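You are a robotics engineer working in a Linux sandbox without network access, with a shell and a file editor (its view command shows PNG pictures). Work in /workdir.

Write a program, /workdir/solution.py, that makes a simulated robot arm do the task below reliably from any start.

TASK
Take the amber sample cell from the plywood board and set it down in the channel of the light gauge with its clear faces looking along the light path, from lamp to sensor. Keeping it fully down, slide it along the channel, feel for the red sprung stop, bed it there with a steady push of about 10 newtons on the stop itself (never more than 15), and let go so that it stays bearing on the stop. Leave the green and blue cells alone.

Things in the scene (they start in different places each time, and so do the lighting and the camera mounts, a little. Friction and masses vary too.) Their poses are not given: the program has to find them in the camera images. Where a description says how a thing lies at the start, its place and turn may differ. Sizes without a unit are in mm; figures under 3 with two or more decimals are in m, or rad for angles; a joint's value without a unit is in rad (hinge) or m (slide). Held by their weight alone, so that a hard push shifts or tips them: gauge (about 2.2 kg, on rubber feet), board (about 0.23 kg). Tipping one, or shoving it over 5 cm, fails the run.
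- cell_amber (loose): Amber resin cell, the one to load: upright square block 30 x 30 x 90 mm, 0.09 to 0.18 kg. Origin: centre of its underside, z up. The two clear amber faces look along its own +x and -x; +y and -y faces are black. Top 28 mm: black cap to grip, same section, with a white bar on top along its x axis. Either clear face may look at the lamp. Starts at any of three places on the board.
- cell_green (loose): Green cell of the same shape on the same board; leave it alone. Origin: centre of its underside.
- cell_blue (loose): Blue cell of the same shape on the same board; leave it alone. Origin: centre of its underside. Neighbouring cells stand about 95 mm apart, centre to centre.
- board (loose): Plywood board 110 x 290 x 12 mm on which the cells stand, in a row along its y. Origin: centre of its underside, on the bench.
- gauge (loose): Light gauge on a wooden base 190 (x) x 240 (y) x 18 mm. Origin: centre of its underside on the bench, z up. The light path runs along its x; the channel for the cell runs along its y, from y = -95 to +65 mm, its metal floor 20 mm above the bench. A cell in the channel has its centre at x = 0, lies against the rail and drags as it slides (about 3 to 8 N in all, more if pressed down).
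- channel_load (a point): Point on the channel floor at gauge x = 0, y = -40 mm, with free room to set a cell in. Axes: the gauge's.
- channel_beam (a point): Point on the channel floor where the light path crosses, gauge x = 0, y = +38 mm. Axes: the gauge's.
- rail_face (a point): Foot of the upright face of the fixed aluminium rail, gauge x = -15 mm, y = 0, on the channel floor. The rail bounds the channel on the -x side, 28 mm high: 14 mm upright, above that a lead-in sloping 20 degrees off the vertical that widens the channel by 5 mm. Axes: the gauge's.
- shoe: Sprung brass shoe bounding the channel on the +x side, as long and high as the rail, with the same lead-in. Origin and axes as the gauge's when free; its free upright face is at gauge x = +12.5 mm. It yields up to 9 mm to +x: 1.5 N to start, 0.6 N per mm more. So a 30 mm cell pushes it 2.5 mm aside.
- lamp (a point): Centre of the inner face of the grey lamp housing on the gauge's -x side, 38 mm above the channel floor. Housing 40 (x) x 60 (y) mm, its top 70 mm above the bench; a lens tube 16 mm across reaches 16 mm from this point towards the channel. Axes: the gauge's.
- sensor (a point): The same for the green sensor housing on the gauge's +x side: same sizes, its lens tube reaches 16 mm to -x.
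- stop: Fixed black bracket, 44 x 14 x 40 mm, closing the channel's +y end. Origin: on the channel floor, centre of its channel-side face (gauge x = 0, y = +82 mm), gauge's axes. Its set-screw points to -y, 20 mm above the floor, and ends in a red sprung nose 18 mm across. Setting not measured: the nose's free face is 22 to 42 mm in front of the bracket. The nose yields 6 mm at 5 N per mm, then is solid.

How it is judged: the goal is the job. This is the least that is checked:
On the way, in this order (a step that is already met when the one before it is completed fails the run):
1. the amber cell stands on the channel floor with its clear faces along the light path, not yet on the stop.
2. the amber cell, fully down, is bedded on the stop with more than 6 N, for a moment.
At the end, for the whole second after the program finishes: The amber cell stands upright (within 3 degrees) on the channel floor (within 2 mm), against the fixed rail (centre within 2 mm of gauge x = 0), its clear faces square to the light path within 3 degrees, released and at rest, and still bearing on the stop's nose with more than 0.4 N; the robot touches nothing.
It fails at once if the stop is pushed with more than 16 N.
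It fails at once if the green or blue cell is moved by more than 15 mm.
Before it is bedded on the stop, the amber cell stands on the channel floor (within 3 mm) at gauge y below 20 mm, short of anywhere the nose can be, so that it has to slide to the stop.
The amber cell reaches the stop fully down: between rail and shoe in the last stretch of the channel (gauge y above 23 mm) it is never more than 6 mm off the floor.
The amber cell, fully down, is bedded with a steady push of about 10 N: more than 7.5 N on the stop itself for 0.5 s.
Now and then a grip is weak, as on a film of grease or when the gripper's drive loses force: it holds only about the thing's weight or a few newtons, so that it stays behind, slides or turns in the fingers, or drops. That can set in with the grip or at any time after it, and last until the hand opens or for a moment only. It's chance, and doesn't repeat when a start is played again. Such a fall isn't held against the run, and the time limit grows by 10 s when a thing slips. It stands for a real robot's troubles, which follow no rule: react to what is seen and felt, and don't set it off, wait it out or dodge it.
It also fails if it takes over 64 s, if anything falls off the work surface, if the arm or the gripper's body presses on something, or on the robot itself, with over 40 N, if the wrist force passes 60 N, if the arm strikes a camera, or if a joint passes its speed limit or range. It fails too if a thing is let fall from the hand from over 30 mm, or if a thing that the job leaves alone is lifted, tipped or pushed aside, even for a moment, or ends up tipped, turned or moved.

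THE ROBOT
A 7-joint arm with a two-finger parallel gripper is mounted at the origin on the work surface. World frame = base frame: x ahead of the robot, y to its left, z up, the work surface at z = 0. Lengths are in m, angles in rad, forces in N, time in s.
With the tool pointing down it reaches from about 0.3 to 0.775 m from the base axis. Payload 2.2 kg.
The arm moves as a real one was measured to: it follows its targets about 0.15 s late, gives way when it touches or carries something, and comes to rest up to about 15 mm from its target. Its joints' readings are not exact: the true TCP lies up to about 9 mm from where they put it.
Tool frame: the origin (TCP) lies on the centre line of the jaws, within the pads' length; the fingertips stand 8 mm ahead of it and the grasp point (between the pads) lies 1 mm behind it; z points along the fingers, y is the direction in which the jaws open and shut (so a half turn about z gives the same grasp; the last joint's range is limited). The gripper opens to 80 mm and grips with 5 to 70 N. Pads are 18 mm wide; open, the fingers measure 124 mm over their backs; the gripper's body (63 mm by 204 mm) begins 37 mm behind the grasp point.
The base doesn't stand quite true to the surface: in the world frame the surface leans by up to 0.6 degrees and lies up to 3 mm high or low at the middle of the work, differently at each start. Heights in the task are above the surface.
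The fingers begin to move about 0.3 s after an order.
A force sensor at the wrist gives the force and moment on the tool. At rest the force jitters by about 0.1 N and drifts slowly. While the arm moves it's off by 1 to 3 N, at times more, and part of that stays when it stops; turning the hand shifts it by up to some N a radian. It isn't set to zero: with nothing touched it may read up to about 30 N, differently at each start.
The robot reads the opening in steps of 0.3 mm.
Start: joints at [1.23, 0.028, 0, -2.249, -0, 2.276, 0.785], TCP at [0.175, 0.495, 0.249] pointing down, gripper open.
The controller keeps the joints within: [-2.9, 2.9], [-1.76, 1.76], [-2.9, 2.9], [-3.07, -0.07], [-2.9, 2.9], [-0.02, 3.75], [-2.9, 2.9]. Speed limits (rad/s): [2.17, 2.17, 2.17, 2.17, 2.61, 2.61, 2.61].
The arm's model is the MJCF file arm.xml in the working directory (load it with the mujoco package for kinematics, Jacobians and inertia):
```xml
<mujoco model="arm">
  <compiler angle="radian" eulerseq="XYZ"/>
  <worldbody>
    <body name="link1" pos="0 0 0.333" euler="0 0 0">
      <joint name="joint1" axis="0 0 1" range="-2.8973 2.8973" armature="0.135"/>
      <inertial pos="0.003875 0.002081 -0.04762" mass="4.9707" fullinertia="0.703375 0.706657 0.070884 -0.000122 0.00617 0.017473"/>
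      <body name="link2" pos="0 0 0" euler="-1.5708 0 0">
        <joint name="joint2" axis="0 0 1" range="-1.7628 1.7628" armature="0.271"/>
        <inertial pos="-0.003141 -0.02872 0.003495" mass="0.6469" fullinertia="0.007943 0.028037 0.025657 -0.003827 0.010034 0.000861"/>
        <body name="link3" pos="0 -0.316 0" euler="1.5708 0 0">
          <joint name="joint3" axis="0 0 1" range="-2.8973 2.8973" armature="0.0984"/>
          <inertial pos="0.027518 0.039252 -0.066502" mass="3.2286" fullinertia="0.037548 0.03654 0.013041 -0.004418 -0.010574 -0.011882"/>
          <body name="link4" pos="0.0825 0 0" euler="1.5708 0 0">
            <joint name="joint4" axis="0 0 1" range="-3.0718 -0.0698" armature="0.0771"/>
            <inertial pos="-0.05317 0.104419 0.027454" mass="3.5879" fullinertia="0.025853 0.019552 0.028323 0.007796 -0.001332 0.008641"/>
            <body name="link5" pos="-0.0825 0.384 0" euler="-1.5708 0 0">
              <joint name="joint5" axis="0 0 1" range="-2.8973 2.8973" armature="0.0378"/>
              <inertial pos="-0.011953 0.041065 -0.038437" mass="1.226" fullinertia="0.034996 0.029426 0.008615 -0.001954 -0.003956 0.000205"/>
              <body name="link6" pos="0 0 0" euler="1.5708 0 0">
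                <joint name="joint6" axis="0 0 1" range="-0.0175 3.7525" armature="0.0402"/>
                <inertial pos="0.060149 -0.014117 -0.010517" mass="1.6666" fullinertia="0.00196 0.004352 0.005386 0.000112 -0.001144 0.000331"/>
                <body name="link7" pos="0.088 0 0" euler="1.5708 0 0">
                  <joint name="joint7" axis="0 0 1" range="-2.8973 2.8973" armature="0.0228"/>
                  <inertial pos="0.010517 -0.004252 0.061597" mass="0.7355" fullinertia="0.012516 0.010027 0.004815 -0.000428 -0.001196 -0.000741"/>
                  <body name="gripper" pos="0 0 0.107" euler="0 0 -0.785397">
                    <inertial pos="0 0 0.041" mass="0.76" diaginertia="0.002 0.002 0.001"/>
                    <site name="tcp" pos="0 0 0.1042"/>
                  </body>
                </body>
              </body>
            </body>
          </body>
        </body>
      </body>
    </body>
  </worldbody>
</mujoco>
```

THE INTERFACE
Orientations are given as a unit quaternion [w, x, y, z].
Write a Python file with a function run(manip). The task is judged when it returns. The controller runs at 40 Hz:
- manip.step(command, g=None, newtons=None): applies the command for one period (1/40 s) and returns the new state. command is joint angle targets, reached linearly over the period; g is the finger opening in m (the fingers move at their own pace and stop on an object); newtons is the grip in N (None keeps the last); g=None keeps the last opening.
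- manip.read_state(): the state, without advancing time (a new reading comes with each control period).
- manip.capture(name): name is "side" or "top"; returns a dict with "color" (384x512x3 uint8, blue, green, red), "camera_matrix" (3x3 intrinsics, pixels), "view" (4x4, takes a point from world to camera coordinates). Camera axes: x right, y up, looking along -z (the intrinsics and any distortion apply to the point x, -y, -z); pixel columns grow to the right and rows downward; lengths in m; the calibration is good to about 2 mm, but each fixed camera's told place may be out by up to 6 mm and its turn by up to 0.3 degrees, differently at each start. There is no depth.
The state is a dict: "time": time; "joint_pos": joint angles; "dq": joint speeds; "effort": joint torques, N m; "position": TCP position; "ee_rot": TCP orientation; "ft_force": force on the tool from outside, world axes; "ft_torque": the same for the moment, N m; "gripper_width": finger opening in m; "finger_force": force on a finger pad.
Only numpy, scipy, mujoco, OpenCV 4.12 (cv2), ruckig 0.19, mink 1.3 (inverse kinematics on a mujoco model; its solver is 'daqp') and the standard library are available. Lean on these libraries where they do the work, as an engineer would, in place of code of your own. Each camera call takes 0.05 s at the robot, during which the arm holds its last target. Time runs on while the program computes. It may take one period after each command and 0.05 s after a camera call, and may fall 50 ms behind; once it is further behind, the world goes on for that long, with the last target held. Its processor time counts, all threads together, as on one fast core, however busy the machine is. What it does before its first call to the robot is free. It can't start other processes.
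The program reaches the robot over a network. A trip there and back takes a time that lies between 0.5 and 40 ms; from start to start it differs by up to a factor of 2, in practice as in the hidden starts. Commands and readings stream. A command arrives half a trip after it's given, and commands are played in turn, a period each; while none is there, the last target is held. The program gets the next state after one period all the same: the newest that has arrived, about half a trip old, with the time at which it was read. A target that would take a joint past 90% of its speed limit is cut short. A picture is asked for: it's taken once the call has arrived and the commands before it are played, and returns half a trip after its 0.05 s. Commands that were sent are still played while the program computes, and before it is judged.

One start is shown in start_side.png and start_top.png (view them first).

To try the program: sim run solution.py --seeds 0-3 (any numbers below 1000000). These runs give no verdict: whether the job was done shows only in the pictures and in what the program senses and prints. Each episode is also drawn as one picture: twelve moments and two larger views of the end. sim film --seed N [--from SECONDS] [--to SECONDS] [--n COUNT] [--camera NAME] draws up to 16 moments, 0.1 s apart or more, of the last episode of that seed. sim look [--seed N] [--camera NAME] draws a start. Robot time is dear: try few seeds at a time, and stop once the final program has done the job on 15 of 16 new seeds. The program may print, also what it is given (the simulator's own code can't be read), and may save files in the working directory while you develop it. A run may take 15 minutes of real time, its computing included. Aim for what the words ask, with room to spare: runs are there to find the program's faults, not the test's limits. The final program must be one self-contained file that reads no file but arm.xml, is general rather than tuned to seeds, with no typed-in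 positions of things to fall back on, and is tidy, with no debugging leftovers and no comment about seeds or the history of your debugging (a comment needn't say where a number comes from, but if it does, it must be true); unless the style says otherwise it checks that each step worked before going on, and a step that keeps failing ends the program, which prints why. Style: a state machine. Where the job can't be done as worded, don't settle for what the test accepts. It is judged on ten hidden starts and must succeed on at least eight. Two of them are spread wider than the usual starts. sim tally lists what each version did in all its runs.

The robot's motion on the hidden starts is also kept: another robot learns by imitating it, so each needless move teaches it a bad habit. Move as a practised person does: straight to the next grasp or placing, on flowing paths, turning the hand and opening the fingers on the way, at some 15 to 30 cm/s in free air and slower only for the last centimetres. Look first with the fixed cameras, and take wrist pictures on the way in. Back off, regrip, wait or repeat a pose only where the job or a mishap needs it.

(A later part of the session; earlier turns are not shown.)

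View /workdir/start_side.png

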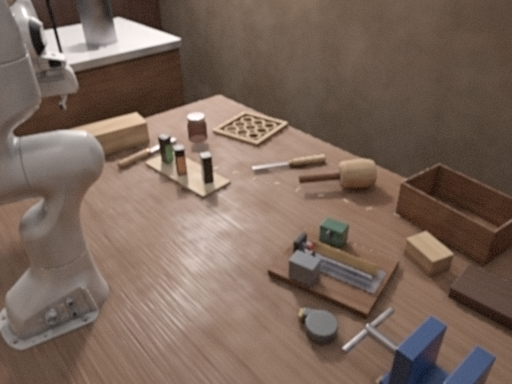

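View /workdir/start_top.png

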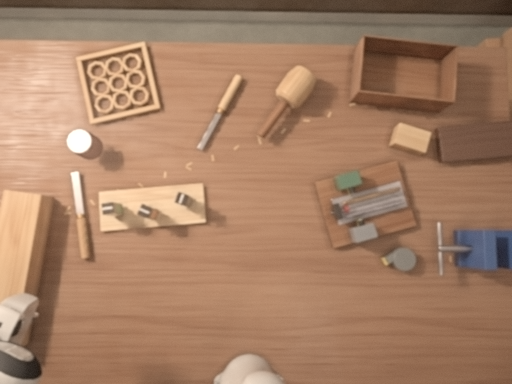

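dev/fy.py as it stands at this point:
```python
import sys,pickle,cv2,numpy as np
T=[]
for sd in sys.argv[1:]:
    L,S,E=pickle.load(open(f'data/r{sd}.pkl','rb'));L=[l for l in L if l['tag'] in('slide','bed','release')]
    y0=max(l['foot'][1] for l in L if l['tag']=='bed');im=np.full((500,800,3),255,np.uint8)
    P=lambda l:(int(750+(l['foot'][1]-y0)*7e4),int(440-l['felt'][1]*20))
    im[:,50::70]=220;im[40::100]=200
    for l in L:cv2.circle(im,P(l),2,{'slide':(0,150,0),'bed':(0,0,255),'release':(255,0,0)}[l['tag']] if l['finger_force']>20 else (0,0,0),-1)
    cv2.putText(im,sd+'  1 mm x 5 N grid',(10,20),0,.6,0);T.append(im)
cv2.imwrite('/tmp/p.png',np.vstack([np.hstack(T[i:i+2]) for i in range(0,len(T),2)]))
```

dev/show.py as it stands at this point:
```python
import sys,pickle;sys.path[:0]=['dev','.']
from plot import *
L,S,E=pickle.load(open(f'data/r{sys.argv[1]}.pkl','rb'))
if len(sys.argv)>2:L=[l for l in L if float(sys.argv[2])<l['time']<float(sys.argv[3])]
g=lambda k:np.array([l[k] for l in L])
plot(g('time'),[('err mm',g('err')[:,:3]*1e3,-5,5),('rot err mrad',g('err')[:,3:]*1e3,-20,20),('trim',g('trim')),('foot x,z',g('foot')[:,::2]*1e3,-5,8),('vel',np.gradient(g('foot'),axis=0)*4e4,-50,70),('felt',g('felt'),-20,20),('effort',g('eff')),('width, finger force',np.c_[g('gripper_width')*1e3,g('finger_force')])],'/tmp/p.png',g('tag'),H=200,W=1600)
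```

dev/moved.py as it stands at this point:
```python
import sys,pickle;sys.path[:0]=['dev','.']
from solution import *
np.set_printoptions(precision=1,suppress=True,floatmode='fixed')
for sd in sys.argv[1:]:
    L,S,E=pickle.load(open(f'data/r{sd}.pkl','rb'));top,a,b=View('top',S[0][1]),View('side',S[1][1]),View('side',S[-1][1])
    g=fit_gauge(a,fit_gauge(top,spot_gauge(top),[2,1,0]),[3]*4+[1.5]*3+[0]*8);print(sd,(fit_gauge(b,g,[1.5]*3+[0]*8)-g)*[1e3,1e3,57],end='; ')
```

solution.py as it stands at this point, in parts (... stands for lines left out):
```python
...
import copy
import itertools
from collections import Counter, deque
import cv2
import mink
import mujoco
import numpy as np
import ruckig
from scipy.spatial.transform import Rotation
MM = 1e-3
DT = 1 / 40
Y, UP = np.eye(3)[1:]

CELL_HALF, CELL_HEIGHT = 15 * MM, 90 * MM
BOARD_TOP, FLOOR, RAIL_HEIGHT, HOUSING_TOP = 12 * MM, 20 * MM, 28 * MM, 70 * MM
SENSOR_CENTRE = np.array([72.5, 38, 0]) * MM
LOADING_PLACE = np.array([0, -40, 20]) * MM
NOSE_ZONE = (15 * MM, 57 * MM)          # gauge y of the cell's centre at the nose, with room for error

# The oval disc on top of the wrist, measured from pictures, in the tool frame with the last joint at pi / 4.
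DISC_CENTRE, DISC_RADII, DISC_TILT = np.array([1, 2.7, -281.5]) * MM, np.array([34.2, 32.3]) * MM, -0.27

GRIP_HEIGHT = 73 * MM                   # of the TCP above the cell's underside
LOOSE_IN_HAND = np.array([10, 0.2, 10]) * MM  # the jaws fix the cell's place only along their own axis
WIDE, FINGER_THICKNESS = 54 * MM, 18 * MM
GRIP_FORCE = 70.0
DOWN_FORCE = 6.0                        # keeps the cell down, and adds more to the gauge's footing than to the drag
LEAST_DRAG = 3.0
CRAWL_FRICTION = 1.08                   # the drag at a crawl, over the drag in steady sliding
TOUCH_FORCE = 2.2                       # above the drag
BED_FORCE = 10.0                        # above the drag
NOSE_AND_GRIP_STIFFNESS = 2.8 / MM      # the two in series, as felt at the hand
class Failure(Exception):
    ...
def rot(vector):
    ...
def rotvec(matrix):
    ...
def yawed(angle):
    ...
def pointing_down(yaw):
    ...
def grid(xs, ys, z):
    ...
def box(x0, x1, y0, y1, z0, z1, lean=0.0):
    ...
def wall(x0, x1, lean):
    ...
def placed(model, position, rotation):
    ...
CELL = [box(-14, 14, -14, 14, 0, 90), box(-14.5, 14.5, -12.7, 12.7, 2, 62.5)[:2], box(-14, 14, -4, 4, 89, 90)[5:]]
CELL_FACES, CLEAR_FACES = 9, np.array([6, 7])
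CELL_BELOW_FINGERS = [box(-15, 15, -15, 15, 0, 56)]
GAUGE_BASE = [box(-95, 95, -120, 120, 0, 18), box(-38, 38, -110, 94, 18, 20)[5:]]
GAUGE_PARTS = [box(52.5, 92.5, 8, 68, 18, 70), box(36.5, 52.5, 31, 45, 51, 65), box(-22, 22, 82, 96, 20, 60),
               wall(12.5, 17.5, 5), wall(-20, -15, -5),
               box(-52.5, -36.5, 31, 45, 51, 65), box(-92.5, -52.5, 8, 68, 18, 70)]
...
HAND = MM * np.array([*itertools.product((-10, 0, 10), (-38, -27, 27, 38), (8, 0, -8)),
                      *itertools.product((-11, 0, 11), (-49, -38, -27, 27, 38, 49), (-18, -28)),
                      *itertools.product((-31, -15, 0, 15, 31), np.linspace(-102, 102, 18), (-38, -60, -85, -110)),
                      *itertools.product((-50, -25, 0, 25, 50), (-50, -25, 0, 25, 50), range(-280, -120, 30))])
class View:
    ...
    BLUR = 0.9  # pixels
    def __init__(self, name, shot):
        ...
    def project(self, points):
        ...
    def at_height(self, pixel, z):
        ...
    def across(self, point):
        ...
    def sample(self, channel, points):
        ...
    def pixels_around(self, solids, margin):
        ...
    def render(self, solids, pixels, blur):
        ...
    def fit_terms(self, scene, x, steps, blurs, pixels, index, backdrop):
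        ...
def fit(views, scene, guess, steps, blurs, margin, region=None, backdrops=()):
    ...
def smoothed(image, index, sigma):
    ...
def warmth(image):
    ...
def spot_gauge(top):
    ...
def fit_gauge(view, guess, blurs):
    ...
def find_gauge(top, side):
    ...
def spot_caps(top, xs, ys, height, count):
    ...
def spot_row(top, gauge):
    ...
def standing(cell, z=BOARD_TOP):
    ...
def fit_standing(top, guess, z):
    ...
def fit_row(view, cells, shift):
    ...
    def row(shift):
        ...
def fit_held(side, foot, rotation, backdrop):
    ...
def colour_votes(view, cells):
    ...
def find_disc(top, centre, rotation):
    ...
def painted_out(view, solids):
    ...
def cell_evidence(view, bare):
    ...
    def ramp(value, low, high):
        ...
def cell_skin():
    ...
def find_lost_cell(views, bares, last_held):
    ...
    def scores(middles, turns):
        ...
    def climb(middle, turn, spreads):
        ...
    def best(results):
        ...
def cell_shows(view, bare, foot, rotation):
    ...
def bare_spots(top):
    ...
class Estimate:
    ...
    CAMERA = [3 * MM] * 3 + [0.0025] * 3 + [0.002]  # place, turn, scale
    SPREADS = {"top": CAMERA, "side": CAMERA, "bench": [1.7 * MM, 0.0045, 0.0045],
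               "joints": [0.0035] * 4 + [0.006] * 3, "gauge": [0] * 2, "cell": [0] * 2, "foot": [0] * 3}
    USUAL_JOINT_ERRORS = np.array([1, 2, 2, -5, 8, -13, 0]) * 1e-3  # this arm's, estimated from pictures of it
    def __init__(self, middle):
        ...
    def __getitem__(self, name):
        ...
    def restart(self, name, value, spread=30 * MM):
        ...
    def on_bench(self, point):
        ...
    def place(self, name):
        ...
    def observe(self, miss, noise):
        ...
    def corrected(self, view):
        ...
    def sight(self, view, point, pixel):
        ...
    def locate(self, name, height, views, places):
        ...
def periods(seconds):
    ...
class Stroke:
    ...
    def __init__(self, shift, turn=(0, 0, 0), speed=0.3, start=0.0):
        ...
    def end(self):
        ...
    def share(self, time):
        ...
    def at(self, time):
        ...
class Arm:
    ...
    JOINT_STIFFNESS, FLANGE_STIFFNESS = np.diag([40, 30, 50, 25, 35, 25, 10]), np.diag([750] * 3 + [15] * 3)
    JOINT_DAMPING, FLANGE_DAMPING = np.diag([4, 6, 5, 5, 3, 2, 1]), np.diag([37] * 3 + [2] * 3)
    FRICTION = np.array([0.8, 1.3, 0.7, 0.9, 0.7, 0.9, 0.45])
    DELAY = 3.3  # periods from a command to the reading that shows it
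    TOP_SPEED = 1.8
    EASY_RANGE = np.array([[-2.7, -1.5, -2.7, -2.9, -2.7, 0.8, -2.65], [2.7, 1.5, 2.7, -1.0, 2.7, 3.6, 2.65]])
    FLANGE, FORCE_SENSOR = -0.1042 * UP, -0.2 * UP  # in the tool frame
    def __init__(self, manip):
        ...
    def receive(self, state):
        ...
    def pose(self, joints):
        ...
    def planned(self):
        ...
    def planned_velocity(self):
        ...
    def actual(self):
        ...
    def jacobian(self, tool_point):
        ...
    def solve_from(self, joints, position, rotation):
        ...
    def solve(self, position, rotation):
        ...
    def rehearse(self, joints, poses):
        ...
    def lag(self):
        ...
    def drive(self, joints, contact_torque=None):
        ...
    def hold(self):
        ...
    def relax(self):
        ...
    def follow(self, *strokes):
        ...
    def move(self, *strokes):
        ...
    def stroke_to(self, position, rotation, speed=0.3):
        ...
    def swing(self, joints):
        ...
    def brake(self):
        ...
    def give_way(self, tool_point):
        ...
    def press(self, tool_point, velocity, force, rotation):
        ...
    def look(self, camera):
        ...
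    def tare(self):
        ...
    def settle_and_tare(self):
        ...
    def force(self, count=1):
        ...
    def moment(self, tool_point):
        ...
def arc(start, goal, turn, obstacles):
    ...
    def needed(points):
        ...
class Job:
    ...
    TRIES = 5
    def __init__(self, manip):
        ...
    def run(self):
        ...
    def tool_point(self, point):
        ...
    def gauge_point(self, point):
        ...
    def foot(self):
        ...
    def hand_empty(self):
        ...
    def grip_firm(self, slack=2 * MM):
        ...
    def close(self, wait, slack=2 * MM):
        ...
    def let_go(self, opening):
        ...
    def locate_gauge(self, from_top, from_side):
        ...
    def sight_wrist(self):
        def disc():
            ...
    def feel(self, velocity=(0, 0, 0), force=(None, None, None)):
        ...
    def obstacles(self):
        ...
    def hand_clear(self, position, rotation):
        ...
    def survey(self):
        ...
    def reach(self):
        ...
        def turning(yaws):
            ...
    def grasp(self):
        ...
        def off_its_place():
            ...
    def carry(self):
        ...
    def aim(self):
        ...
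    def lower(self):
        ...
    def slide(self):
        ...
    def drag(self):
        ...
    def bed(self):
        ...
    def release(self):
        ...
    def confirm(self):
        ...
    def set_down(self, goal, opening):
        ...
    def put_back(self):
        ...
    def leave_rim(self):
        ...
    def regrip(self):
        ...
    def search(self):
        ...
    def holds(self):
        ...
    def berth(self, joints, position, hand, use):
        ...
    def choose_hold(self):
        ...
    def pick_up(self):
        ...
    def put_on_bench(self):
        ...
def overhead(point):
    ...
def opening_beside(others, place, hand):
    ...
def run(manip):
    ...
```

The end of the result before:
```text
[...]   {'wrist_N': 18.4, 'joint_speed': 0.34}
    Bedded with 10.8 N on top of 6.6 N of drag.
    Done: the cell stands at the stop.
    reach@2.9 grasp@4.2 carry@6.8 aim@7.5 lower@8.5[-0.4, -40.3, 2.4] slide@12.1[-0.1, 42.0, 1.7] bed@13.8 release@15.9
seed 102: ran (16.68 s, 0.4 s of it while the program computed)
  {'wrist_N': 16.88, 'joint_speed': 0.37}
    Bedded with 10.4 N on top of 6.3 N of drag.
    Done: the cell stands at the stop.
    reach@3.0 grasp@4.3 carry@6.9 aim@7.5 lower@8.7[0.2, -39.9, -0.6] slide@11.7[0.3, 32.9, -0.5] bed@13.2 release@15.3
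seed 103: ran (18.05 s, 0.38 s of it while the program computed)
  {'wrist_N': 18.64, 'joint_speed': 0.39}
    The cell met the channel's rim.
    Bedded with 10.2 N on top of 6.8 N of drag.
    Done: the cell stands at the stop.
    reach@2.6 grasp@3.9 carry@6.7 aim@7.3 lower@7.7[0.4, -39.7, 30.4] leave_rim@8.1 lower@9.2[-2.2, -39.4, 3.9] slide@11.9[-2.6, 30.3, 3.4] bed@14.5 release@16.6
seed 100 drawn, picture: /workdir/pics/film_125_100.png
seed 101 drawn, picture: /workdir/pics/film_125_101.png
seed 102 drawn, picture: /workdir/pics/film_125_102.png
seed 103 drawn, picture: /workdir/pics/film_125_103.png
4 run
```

```bash
cd /workdir && python3 - <<'P'
import pickle,glob,numpy as np,re,os,time
R=[]
for f in sorted(glob.glob('data/r[0-9]*.pkl'),key=lambda f:int(re.findall(r'\d+',f)[0])):
    L,S,e=pickle.load(open(f,'rb'))
    sl=[l for l in L if l['tag']=='slide']
    am=[l for l in L if l['tag']=='aim']
    if sl and am:
        print(f,time.strftime('%H:%M',time.localtime(os.path.getmtime(f))),(am[-1]['foot']*1e3).round(1),(sl[10]['foot']*1e3).round(1), any(l['tag']=='leave_rim' for l in L), any(l['tag']=='search' for l in L));
        if not any(l['tag']=='search' for l in L):R.append(sl[10]['foot']*1e3)
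R=np.array(R);print(R.mean(0),R.std(0))
P
```

View /workdir/pics/film_125_103.png

```text
data/r0.pkl 07:23 [ -0.  -39.3  32.5] [  2.2 -39.7  -0.7] False False
data/r1.pkl 07:23 [  0.5 -39.7  33. ] [  0.6 -40.2   0.4] False False
data/r2.pkl 06:47 [ -1.5 -39.2  33.2] [  1.7 -39.4  -0.6] False False
data/r3.pkl 06:47 [ -0.3 -39.6  32. ] [  0.2 -39.1   1.3] False False
data/r4.pkl 06:47 [ -1.5 -39.4  32.4] [  1.2 -39.5   1.4] False False
data/r5.pkl 06:47 [ -1.4 -39.4  32.6] [  1.9 -39.6   0.4] False False
data/r6.pkl 06:47 [ -0.5 -39.5  32.4] [  1.3 -39.2   0.4] False False
data/r7.pkl 06:47 [ -0.3 -39.4  32.6] [ -0.4 -39.1   0.9] False False
data/r8.pkl 06:47 [ -0.5 -39.6  32.3] [  0.  -39.6   2.1] False False
data/r9.pkl 06:47 [ -0.8 -39.8  32.7] [ -1.1 -39.6   1.5] False False
data/r10.pkl 06:47 [ -0.5 -39.4  32.8] [ -0.3 -39.2   2. ] False False
data/r11.pkl 06:48 [ -1.4 -39.4  33.2] [  1.7 -39.6   0.7] False False
data/r12.pkl 06:48 [ -1.4 -39.7  33.1] [  6.7 -40.4   0.9] True False
data/r13.pkl 06:48 [ -0.8 -39.3  32.4] [  0.2 -39.3   1. ] False False
data/r14.pkl 06:48 [ -0.6 -39.4  32.5] [ -1.5 -39.4   3.2] False False
data/r15.pkl 06:48 [ -1.6 -39.1  32.2] [  2.9 -39.4  -3.6] False False
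data/r16_7.pkl 07:22 [  0.2 -40.6  32.3] [  0.8 -40.    1.8] False False
data/r16.pkl 07:22 [  0.2 -40.6  32. ] [  0.2 -40.3   2.5] False False
data/r16_2.pkl 07:21 [  0.2 -40.7  32. ] [  0.1 -40.2   2.3] False False
data/r17_2.pkl 07:21 [  0.1 -39.5  33. ] [  0.7 -39.6   0.1] False False
data/r17.pkl 07:22 [  0.1 -39.5  33. ] [  0.6 -39.5  -0. ] False False
data/r17_7.pkl 07:22 [  0.2 -39.4  32.1] [  0.2 -38.9   0.1] False False
data/r18.pkl 07:07 [ -2.  -40.1  32.1] [  1.  -39.9   3. ] False True
data/r19.pkl 07:14 [ -0.1 -39.4  32.4] [  1.2 -40.1  -4.2] False True
data/r20.pkl 07:14 [  0.2 -39.5  32.5] [ -0.1 -39.6  -0.1] False True
data/r22.pkl 07:13 [ -0.7 -39.8  32.7] [  1.3 -40.    1.8] False True
data/r23.pkl 07:14 [  0.4 -39.   33.1] [  0.4 -38.7   2.1] False True
data/r25.pkl 07:14 [  0.5 -38.   32.4] [  1.2 -38.3  -0.2] False True
data/r26.pkl 07:14 [  0.7 -39.   32.1] [  1.1 -39.5   1. ] False True
data/r30.pkl 07:16 [  0.7 -39.8  32.7] [  0.9 -39.5  -0.2] False False
data/r31.pkl 07:16 [  0.1 -40.3  32.9] [  0.  -39.8   2. ] False False
data/r32.pkl 07:16 [ -0.5 -39.2  32.7] [  0.  -39.2   1.3] False False
data/r33.pkl 07:23 [ -0.  -40.   32.5] [  0.8 -39.7   1.4] False False
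data/r34.pkl 07:23 [  0.5 -39.5  32.8] [ -2.3 -38.8   2.9] False False
data/r35.pkl 07:16 [ -0.7 -40.9  32. ] [  2.5 -41.   -3.3] False False
data/r100.pkl 07:32 [  0.2 -40.5  32. ] [  0.7 -39.9   1.7] False False
data/r101.pkl 07:32 [  0.7 -39.6  32.3] [ -0.8 -39.5   2.1] False False
data/r102.pkl 07:32 [  0.4 -39.1  33. ] [ -0.1 -39.1  -0.7] False False
data/r103.pkl 07:32 [  0.  -39.7  32.1] [ -2.6 -38.5   3.7] True False
[  0.59063898 -39.55000459   0.91812497] [1.63653604 0.49231514 1.57341394]
```

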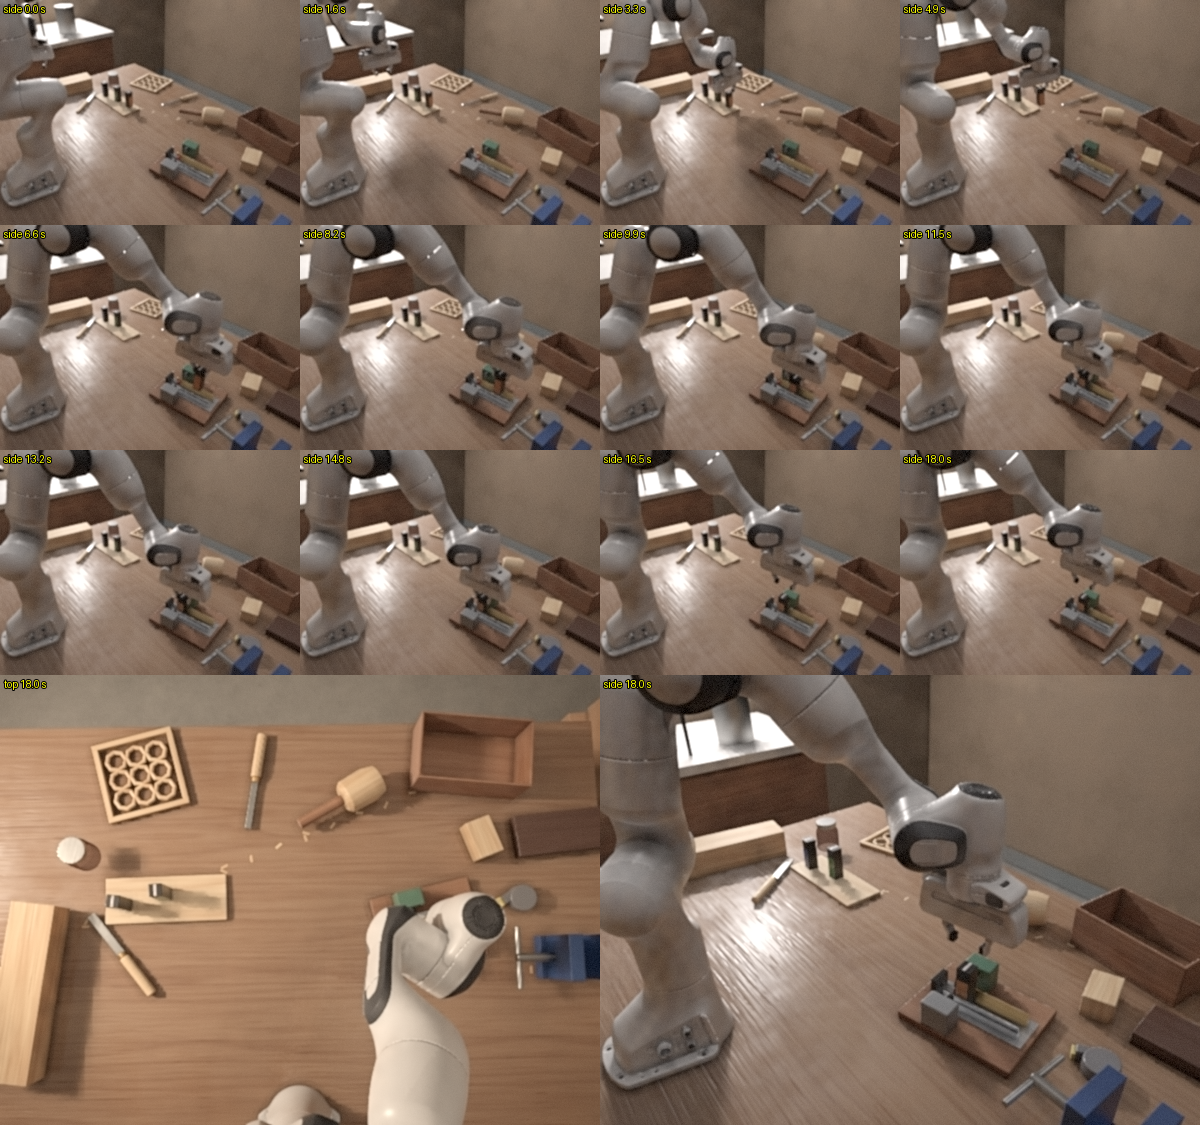

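```bash
cd /workdir && python3 dev/fy.py 100 101 102 103; cp /tmp/p.png /tmp/p1.png; python3 dev/show.py 103 7 17; OMP_NUM_THREADS=1 python3 dev/moved.py 100 101 102 103
```

View /tmp/p1.png

View /tmp/p.png

```text
100 [-0.7 -0.2  0.4]; 101 [-0.4  0.2  0.0]; 102 [-0.0 -0.2  0.1]; 103 [-0.7  0.7  0.0];
```

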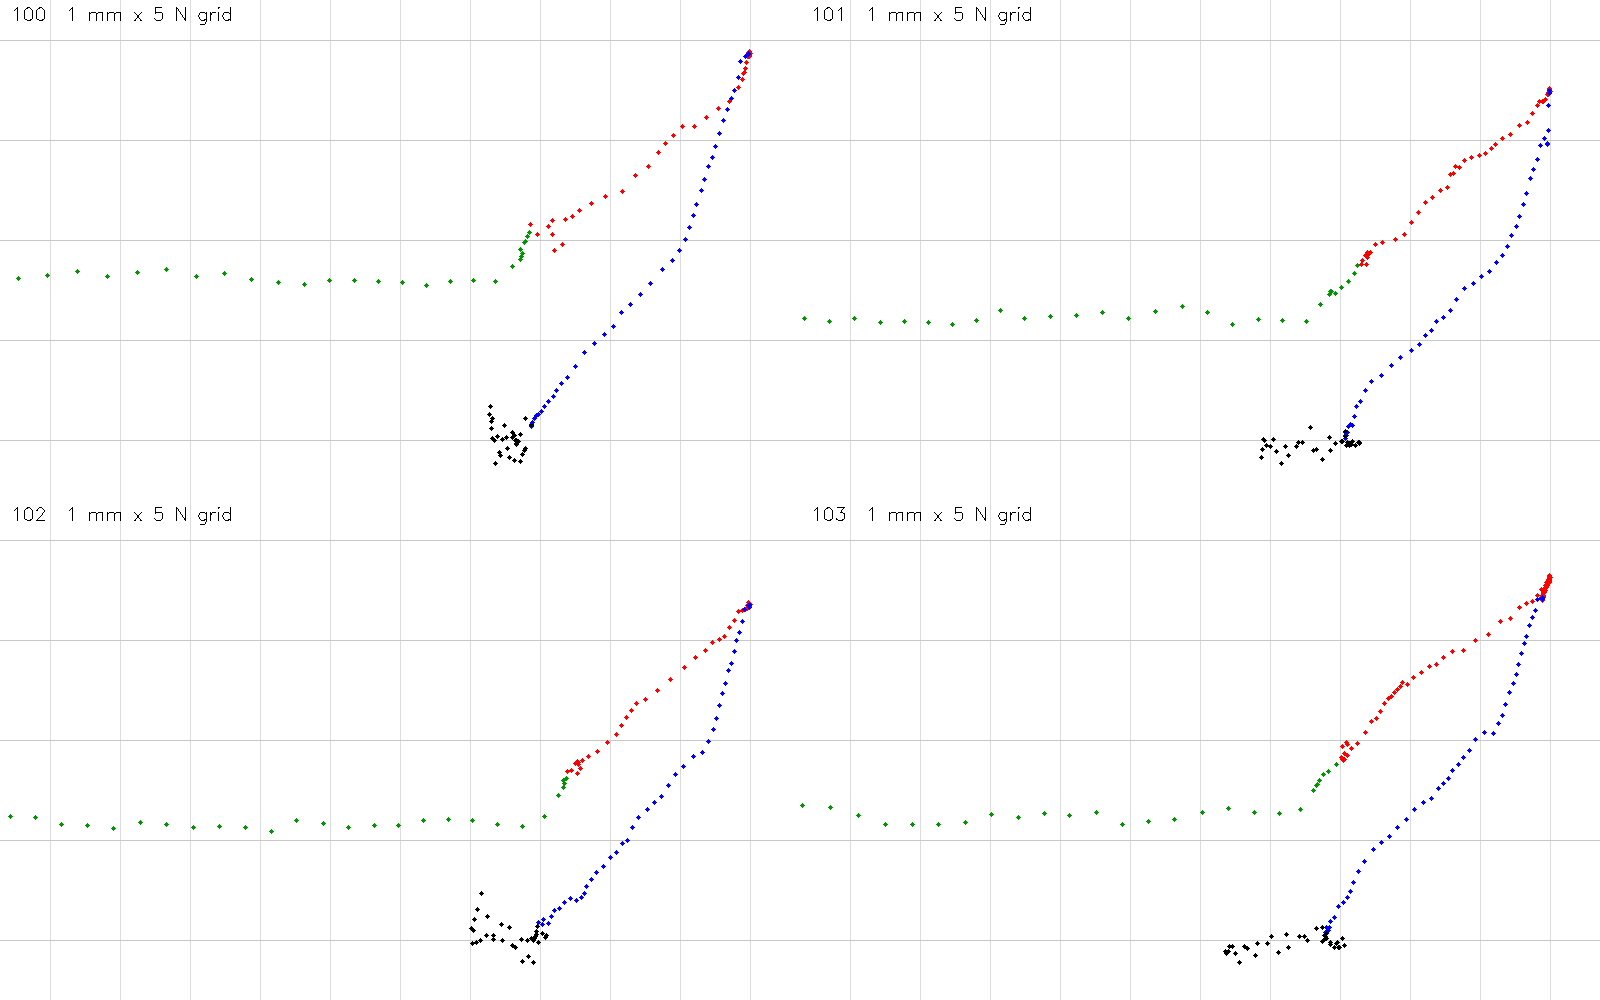

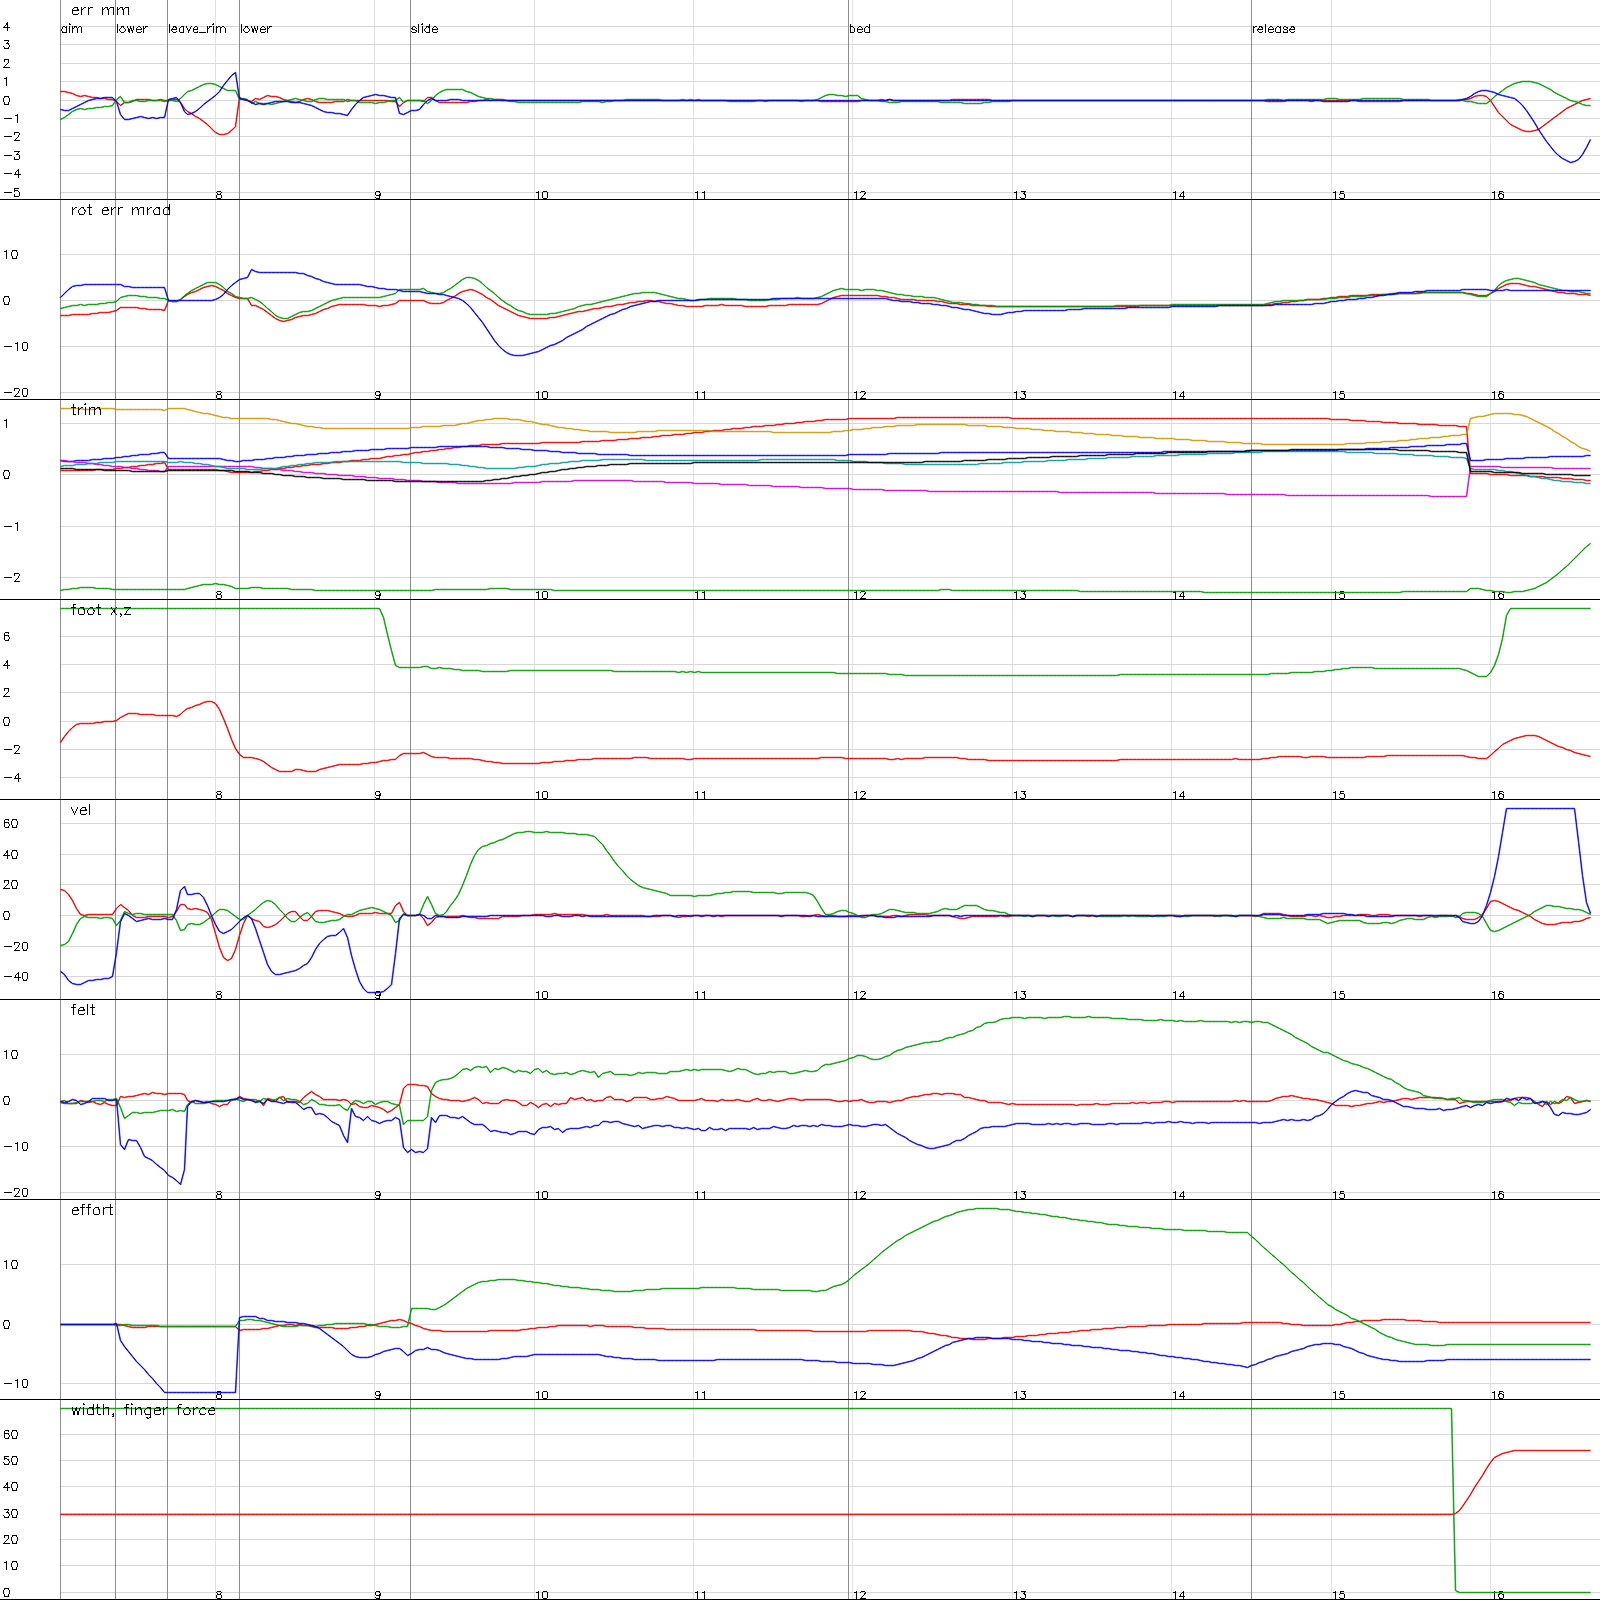

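```bash
cd /workdir && sed -n 1189p solution.py; python3 - <<'P'
import pickle,glob,numpy as np,re
for f in sorted(glob.glob('data/r[0-9]*.pkl'),key=lambda f:int(re.findall(r'\d+',f)[0])):
    L,S,e=pickle.load(open(f,'rb'))
    r=[l for l in L if l['tag']=='release']
    if not r: continue
    i=next((i for i,l in enumerate(r) if l['gripper_width']>0.0312),None)
    if i is None or i<4: continue
    print(f, 'before',r[i-3]['felt'].round(1),'after',np.mean([l['felt'] for l in r[i:i+3]],0).round(1))
P
```

```text
                        options.append((np.linalg.norm(last - joints) + np.linalg.norm(last - self.home), place, turned))
data/r0.pkl before [-1.5  0.4  1.7] after [-0.1  0.2 -1.2]
data/r1.pkl before [ 1.4 -0.2 -2.1] after [ 1.2  0.1 -0.9]
data/r2.pkl before [-0.4  0.4 -0.5] after [ 0.2  0.2 -1.5]
data/r3.pkl before [-2.2  1.8  2.3] after [-0.6 -0.  -2. ]
data/r4.pkl before [-0.5  0.5 -0.2] after [ 0.2 -0.1 -1.8]
data/r5.pkl before [-0.3  0.5 -0.3] after [-0.   0.3 -2.2]
data/r6.pkl before [-1.2  0.7  0.6] after [-0.7 -0.1 -1.4]
data/r7.pkl before [-1.8  1.   1.9] after [-0.5  0.  -1.5]
data/r8.pkl before [ 0.   0.4 -0.8] after [-0.4  0.  -1.3]
data/r9.pkl before [ 0.3  0.1 -0.9] after [ 0.5  0.2 -1.8]
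data/r10.pkl before [-1.3  1.   0.7] after [-0.1 -0.3 -1.8]
data/r11.pkl before [-0.7  0.8 -0.5] after [ 0.2  0.5 -1.9]
data/r12.pkl before [-1.5  1.2  1.6] after [ 0.2  0.6 -0.4]
data/r13.pkl before [-1.9  0.8  2.2] after [-0.2  0.  -2.2]
data/r14.pkl before [ 0.3  0.3 -0.8] after [ 0.5 -0.1 -1.3]
data/r15.pkl before [-0.2  0.6 -0.1] after [ 0.1  0.1 -1.3]
data/r16_7.pkl before [-0.4  0.5  0. ] after [ 0.1  0.2 -1. ]
data/r16.pkl before [-0.4  0.5 -0.5] after [-0.1 -0.  -1.4]
data/r17.pkl before [ 0.4  0.2 -1. ] after [ 0.2 -0.1 -0.9]
data/r18.pkl before [ 0.3  0.4 -1.3] after [-0.6 -0.7 -1.9]
data/r19.pkl before [-1.3  1.1  1.6] after [ 0.2 -0.1 -0.1]
data/r20.pkl before [ 0.1  0.3 -0.7] after [ 0.3 -0.4 -0. ]
data/r22.pkl before [-2.4  1.   2.5] after [-0.5 -0.3 -1.5]
data/r23.pkl before [-0.7  0.6 -0.2] after [ 0.2 -0.4 -1.4]
data/r25.pkl before [-1.8  1.4  2.2] after [-0.3 -0.7 -1.4]
data/r26.pkl before [ 0.   0.5 -0.4] after [-0.  -0.1 -2. ]
data/r30.pkl before [ 0.   0.4 -0.5] after [-0.   0.  -0.2]
data/r31.pkl before [ 0.1  0.2 -0.7] after [0.5 0.3 0.3]
data/r32.pkl before [-1.2  0.4  0.7] after [-0.3 -0.1 -0.1]
data/r33.pkl before [-1.8  1.   2.2] after [-0.5  0.3  0.2]
data/r34.pkl before [ 0.4  0.9 -0.5] after [0.4 1.  0.4]
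data/r35.pkl before [ 0.9  8.  -4.3] after [ 1.1  8.1 -6.7]
data/r100.pkl before [-2.1  0.8  1.2] after [-0.1  0.  -1.8]
data/r101.pkl before [ 0.4  0.2 -1.5] after [ 0.  -0.2 -1.5]
data/r102.pkl before [-0.3  0.9 -0.2] after [-0.1  0.2 -1.5]
data/r103.pkl before [ 0.3  0.4 -2. ] after [-0.3 -0.  -1.3]
```

```bash
cd /workdir && python3 - <<'P'
def sub(f, pairs):
    s=open(f).read()
    for a,b in pairs:
        assert s.count(a)==1,(f,a,s.count(a))
        s=s.replace(a,b)
    open(f,'w').write(s)
sub('dev/a_vision.py',[("LOADING_PLACE = np.array([0, -40, 20]) * MM\n","LOADING_PLACE = np.array([-0.8, -40, 20]) * MM  # a little towards the rail, where the channel's mouth is wider\n")])
sub('dev/c_job.py',[("""                        options.append((np.linalg.norm(last - joints) + np.linalg.norm(last - self.home), place, turned))
""","""                        travel = np.linalg.norm(last - joints) + np.linalg.norm(last - self.home)
                        options.append((travel, place, turned))
""")])
P
cat dev/a_vision.py dev/b_arm.py dev/c_job.py > solution.py; awk 'length>120' solution.py; md5sum solution.py; sim run solution.py --seeds 200-203
```

```text
646689131272e24b0434287eaa24c9cd  solution.py
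seed 200: ran (16.65 s, 0.33 s of it while the program computed)
  peaks (forces smoothed over 0.04 s; joint_speed as a share of its limit): {'wrist_N': 18.15, 'joint_speed': 0.3}
  printed:
    Bedded with 10.5 N on top of 8.0 N of drag.
    Done: the cell stands at the stop.
seed 201: ran (16.04 s, 0.31 s of it while the program computed)
  peaks (forces smoothed over 0.04 s; joint_speed as a share of its limit): {'wrist_N': 18.86, 'joint_speed': 0.28}
  printed:
    Bedded with 10.2 N on top of 7.8 N of drag.
    Done: the cell stands at the stop.
seed 202: ran (16.62 s, 0.31 s of it while the program computed)
  peaks (forces smoothed over 0.04 s; joint_speed as a share of its limit): {'wrist_N': 16.72, 'joint_speed': 0.47}
  printed:
    Bedded with 10.3 N on top of 5.6 N of drag.
    Done: the cell stands at the stop.
seed 203: ran (16.68 s, 0.31 s of it while the program computed)
  peaks (forces smoothed over 0.04 s; joint_speed as a share of its limit): {'wrist_N': 20.57, 'joint_speed': 0.33}
  printed:
    Bedded with 10.6 N on top of 9.6 N of drag.
    Done: the cell stands at the stop.
seed 200 drawn, picture: /workdir/pics/film_129_200.png
seed 201 drawn, picture: /workdir/pics/film_129_201.png
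seed 202 drawn, picture: /workdir/pics/film_129_202.png
seed 203 drawn, picture: /workdir/pics/film_129_203.png
4 run
```

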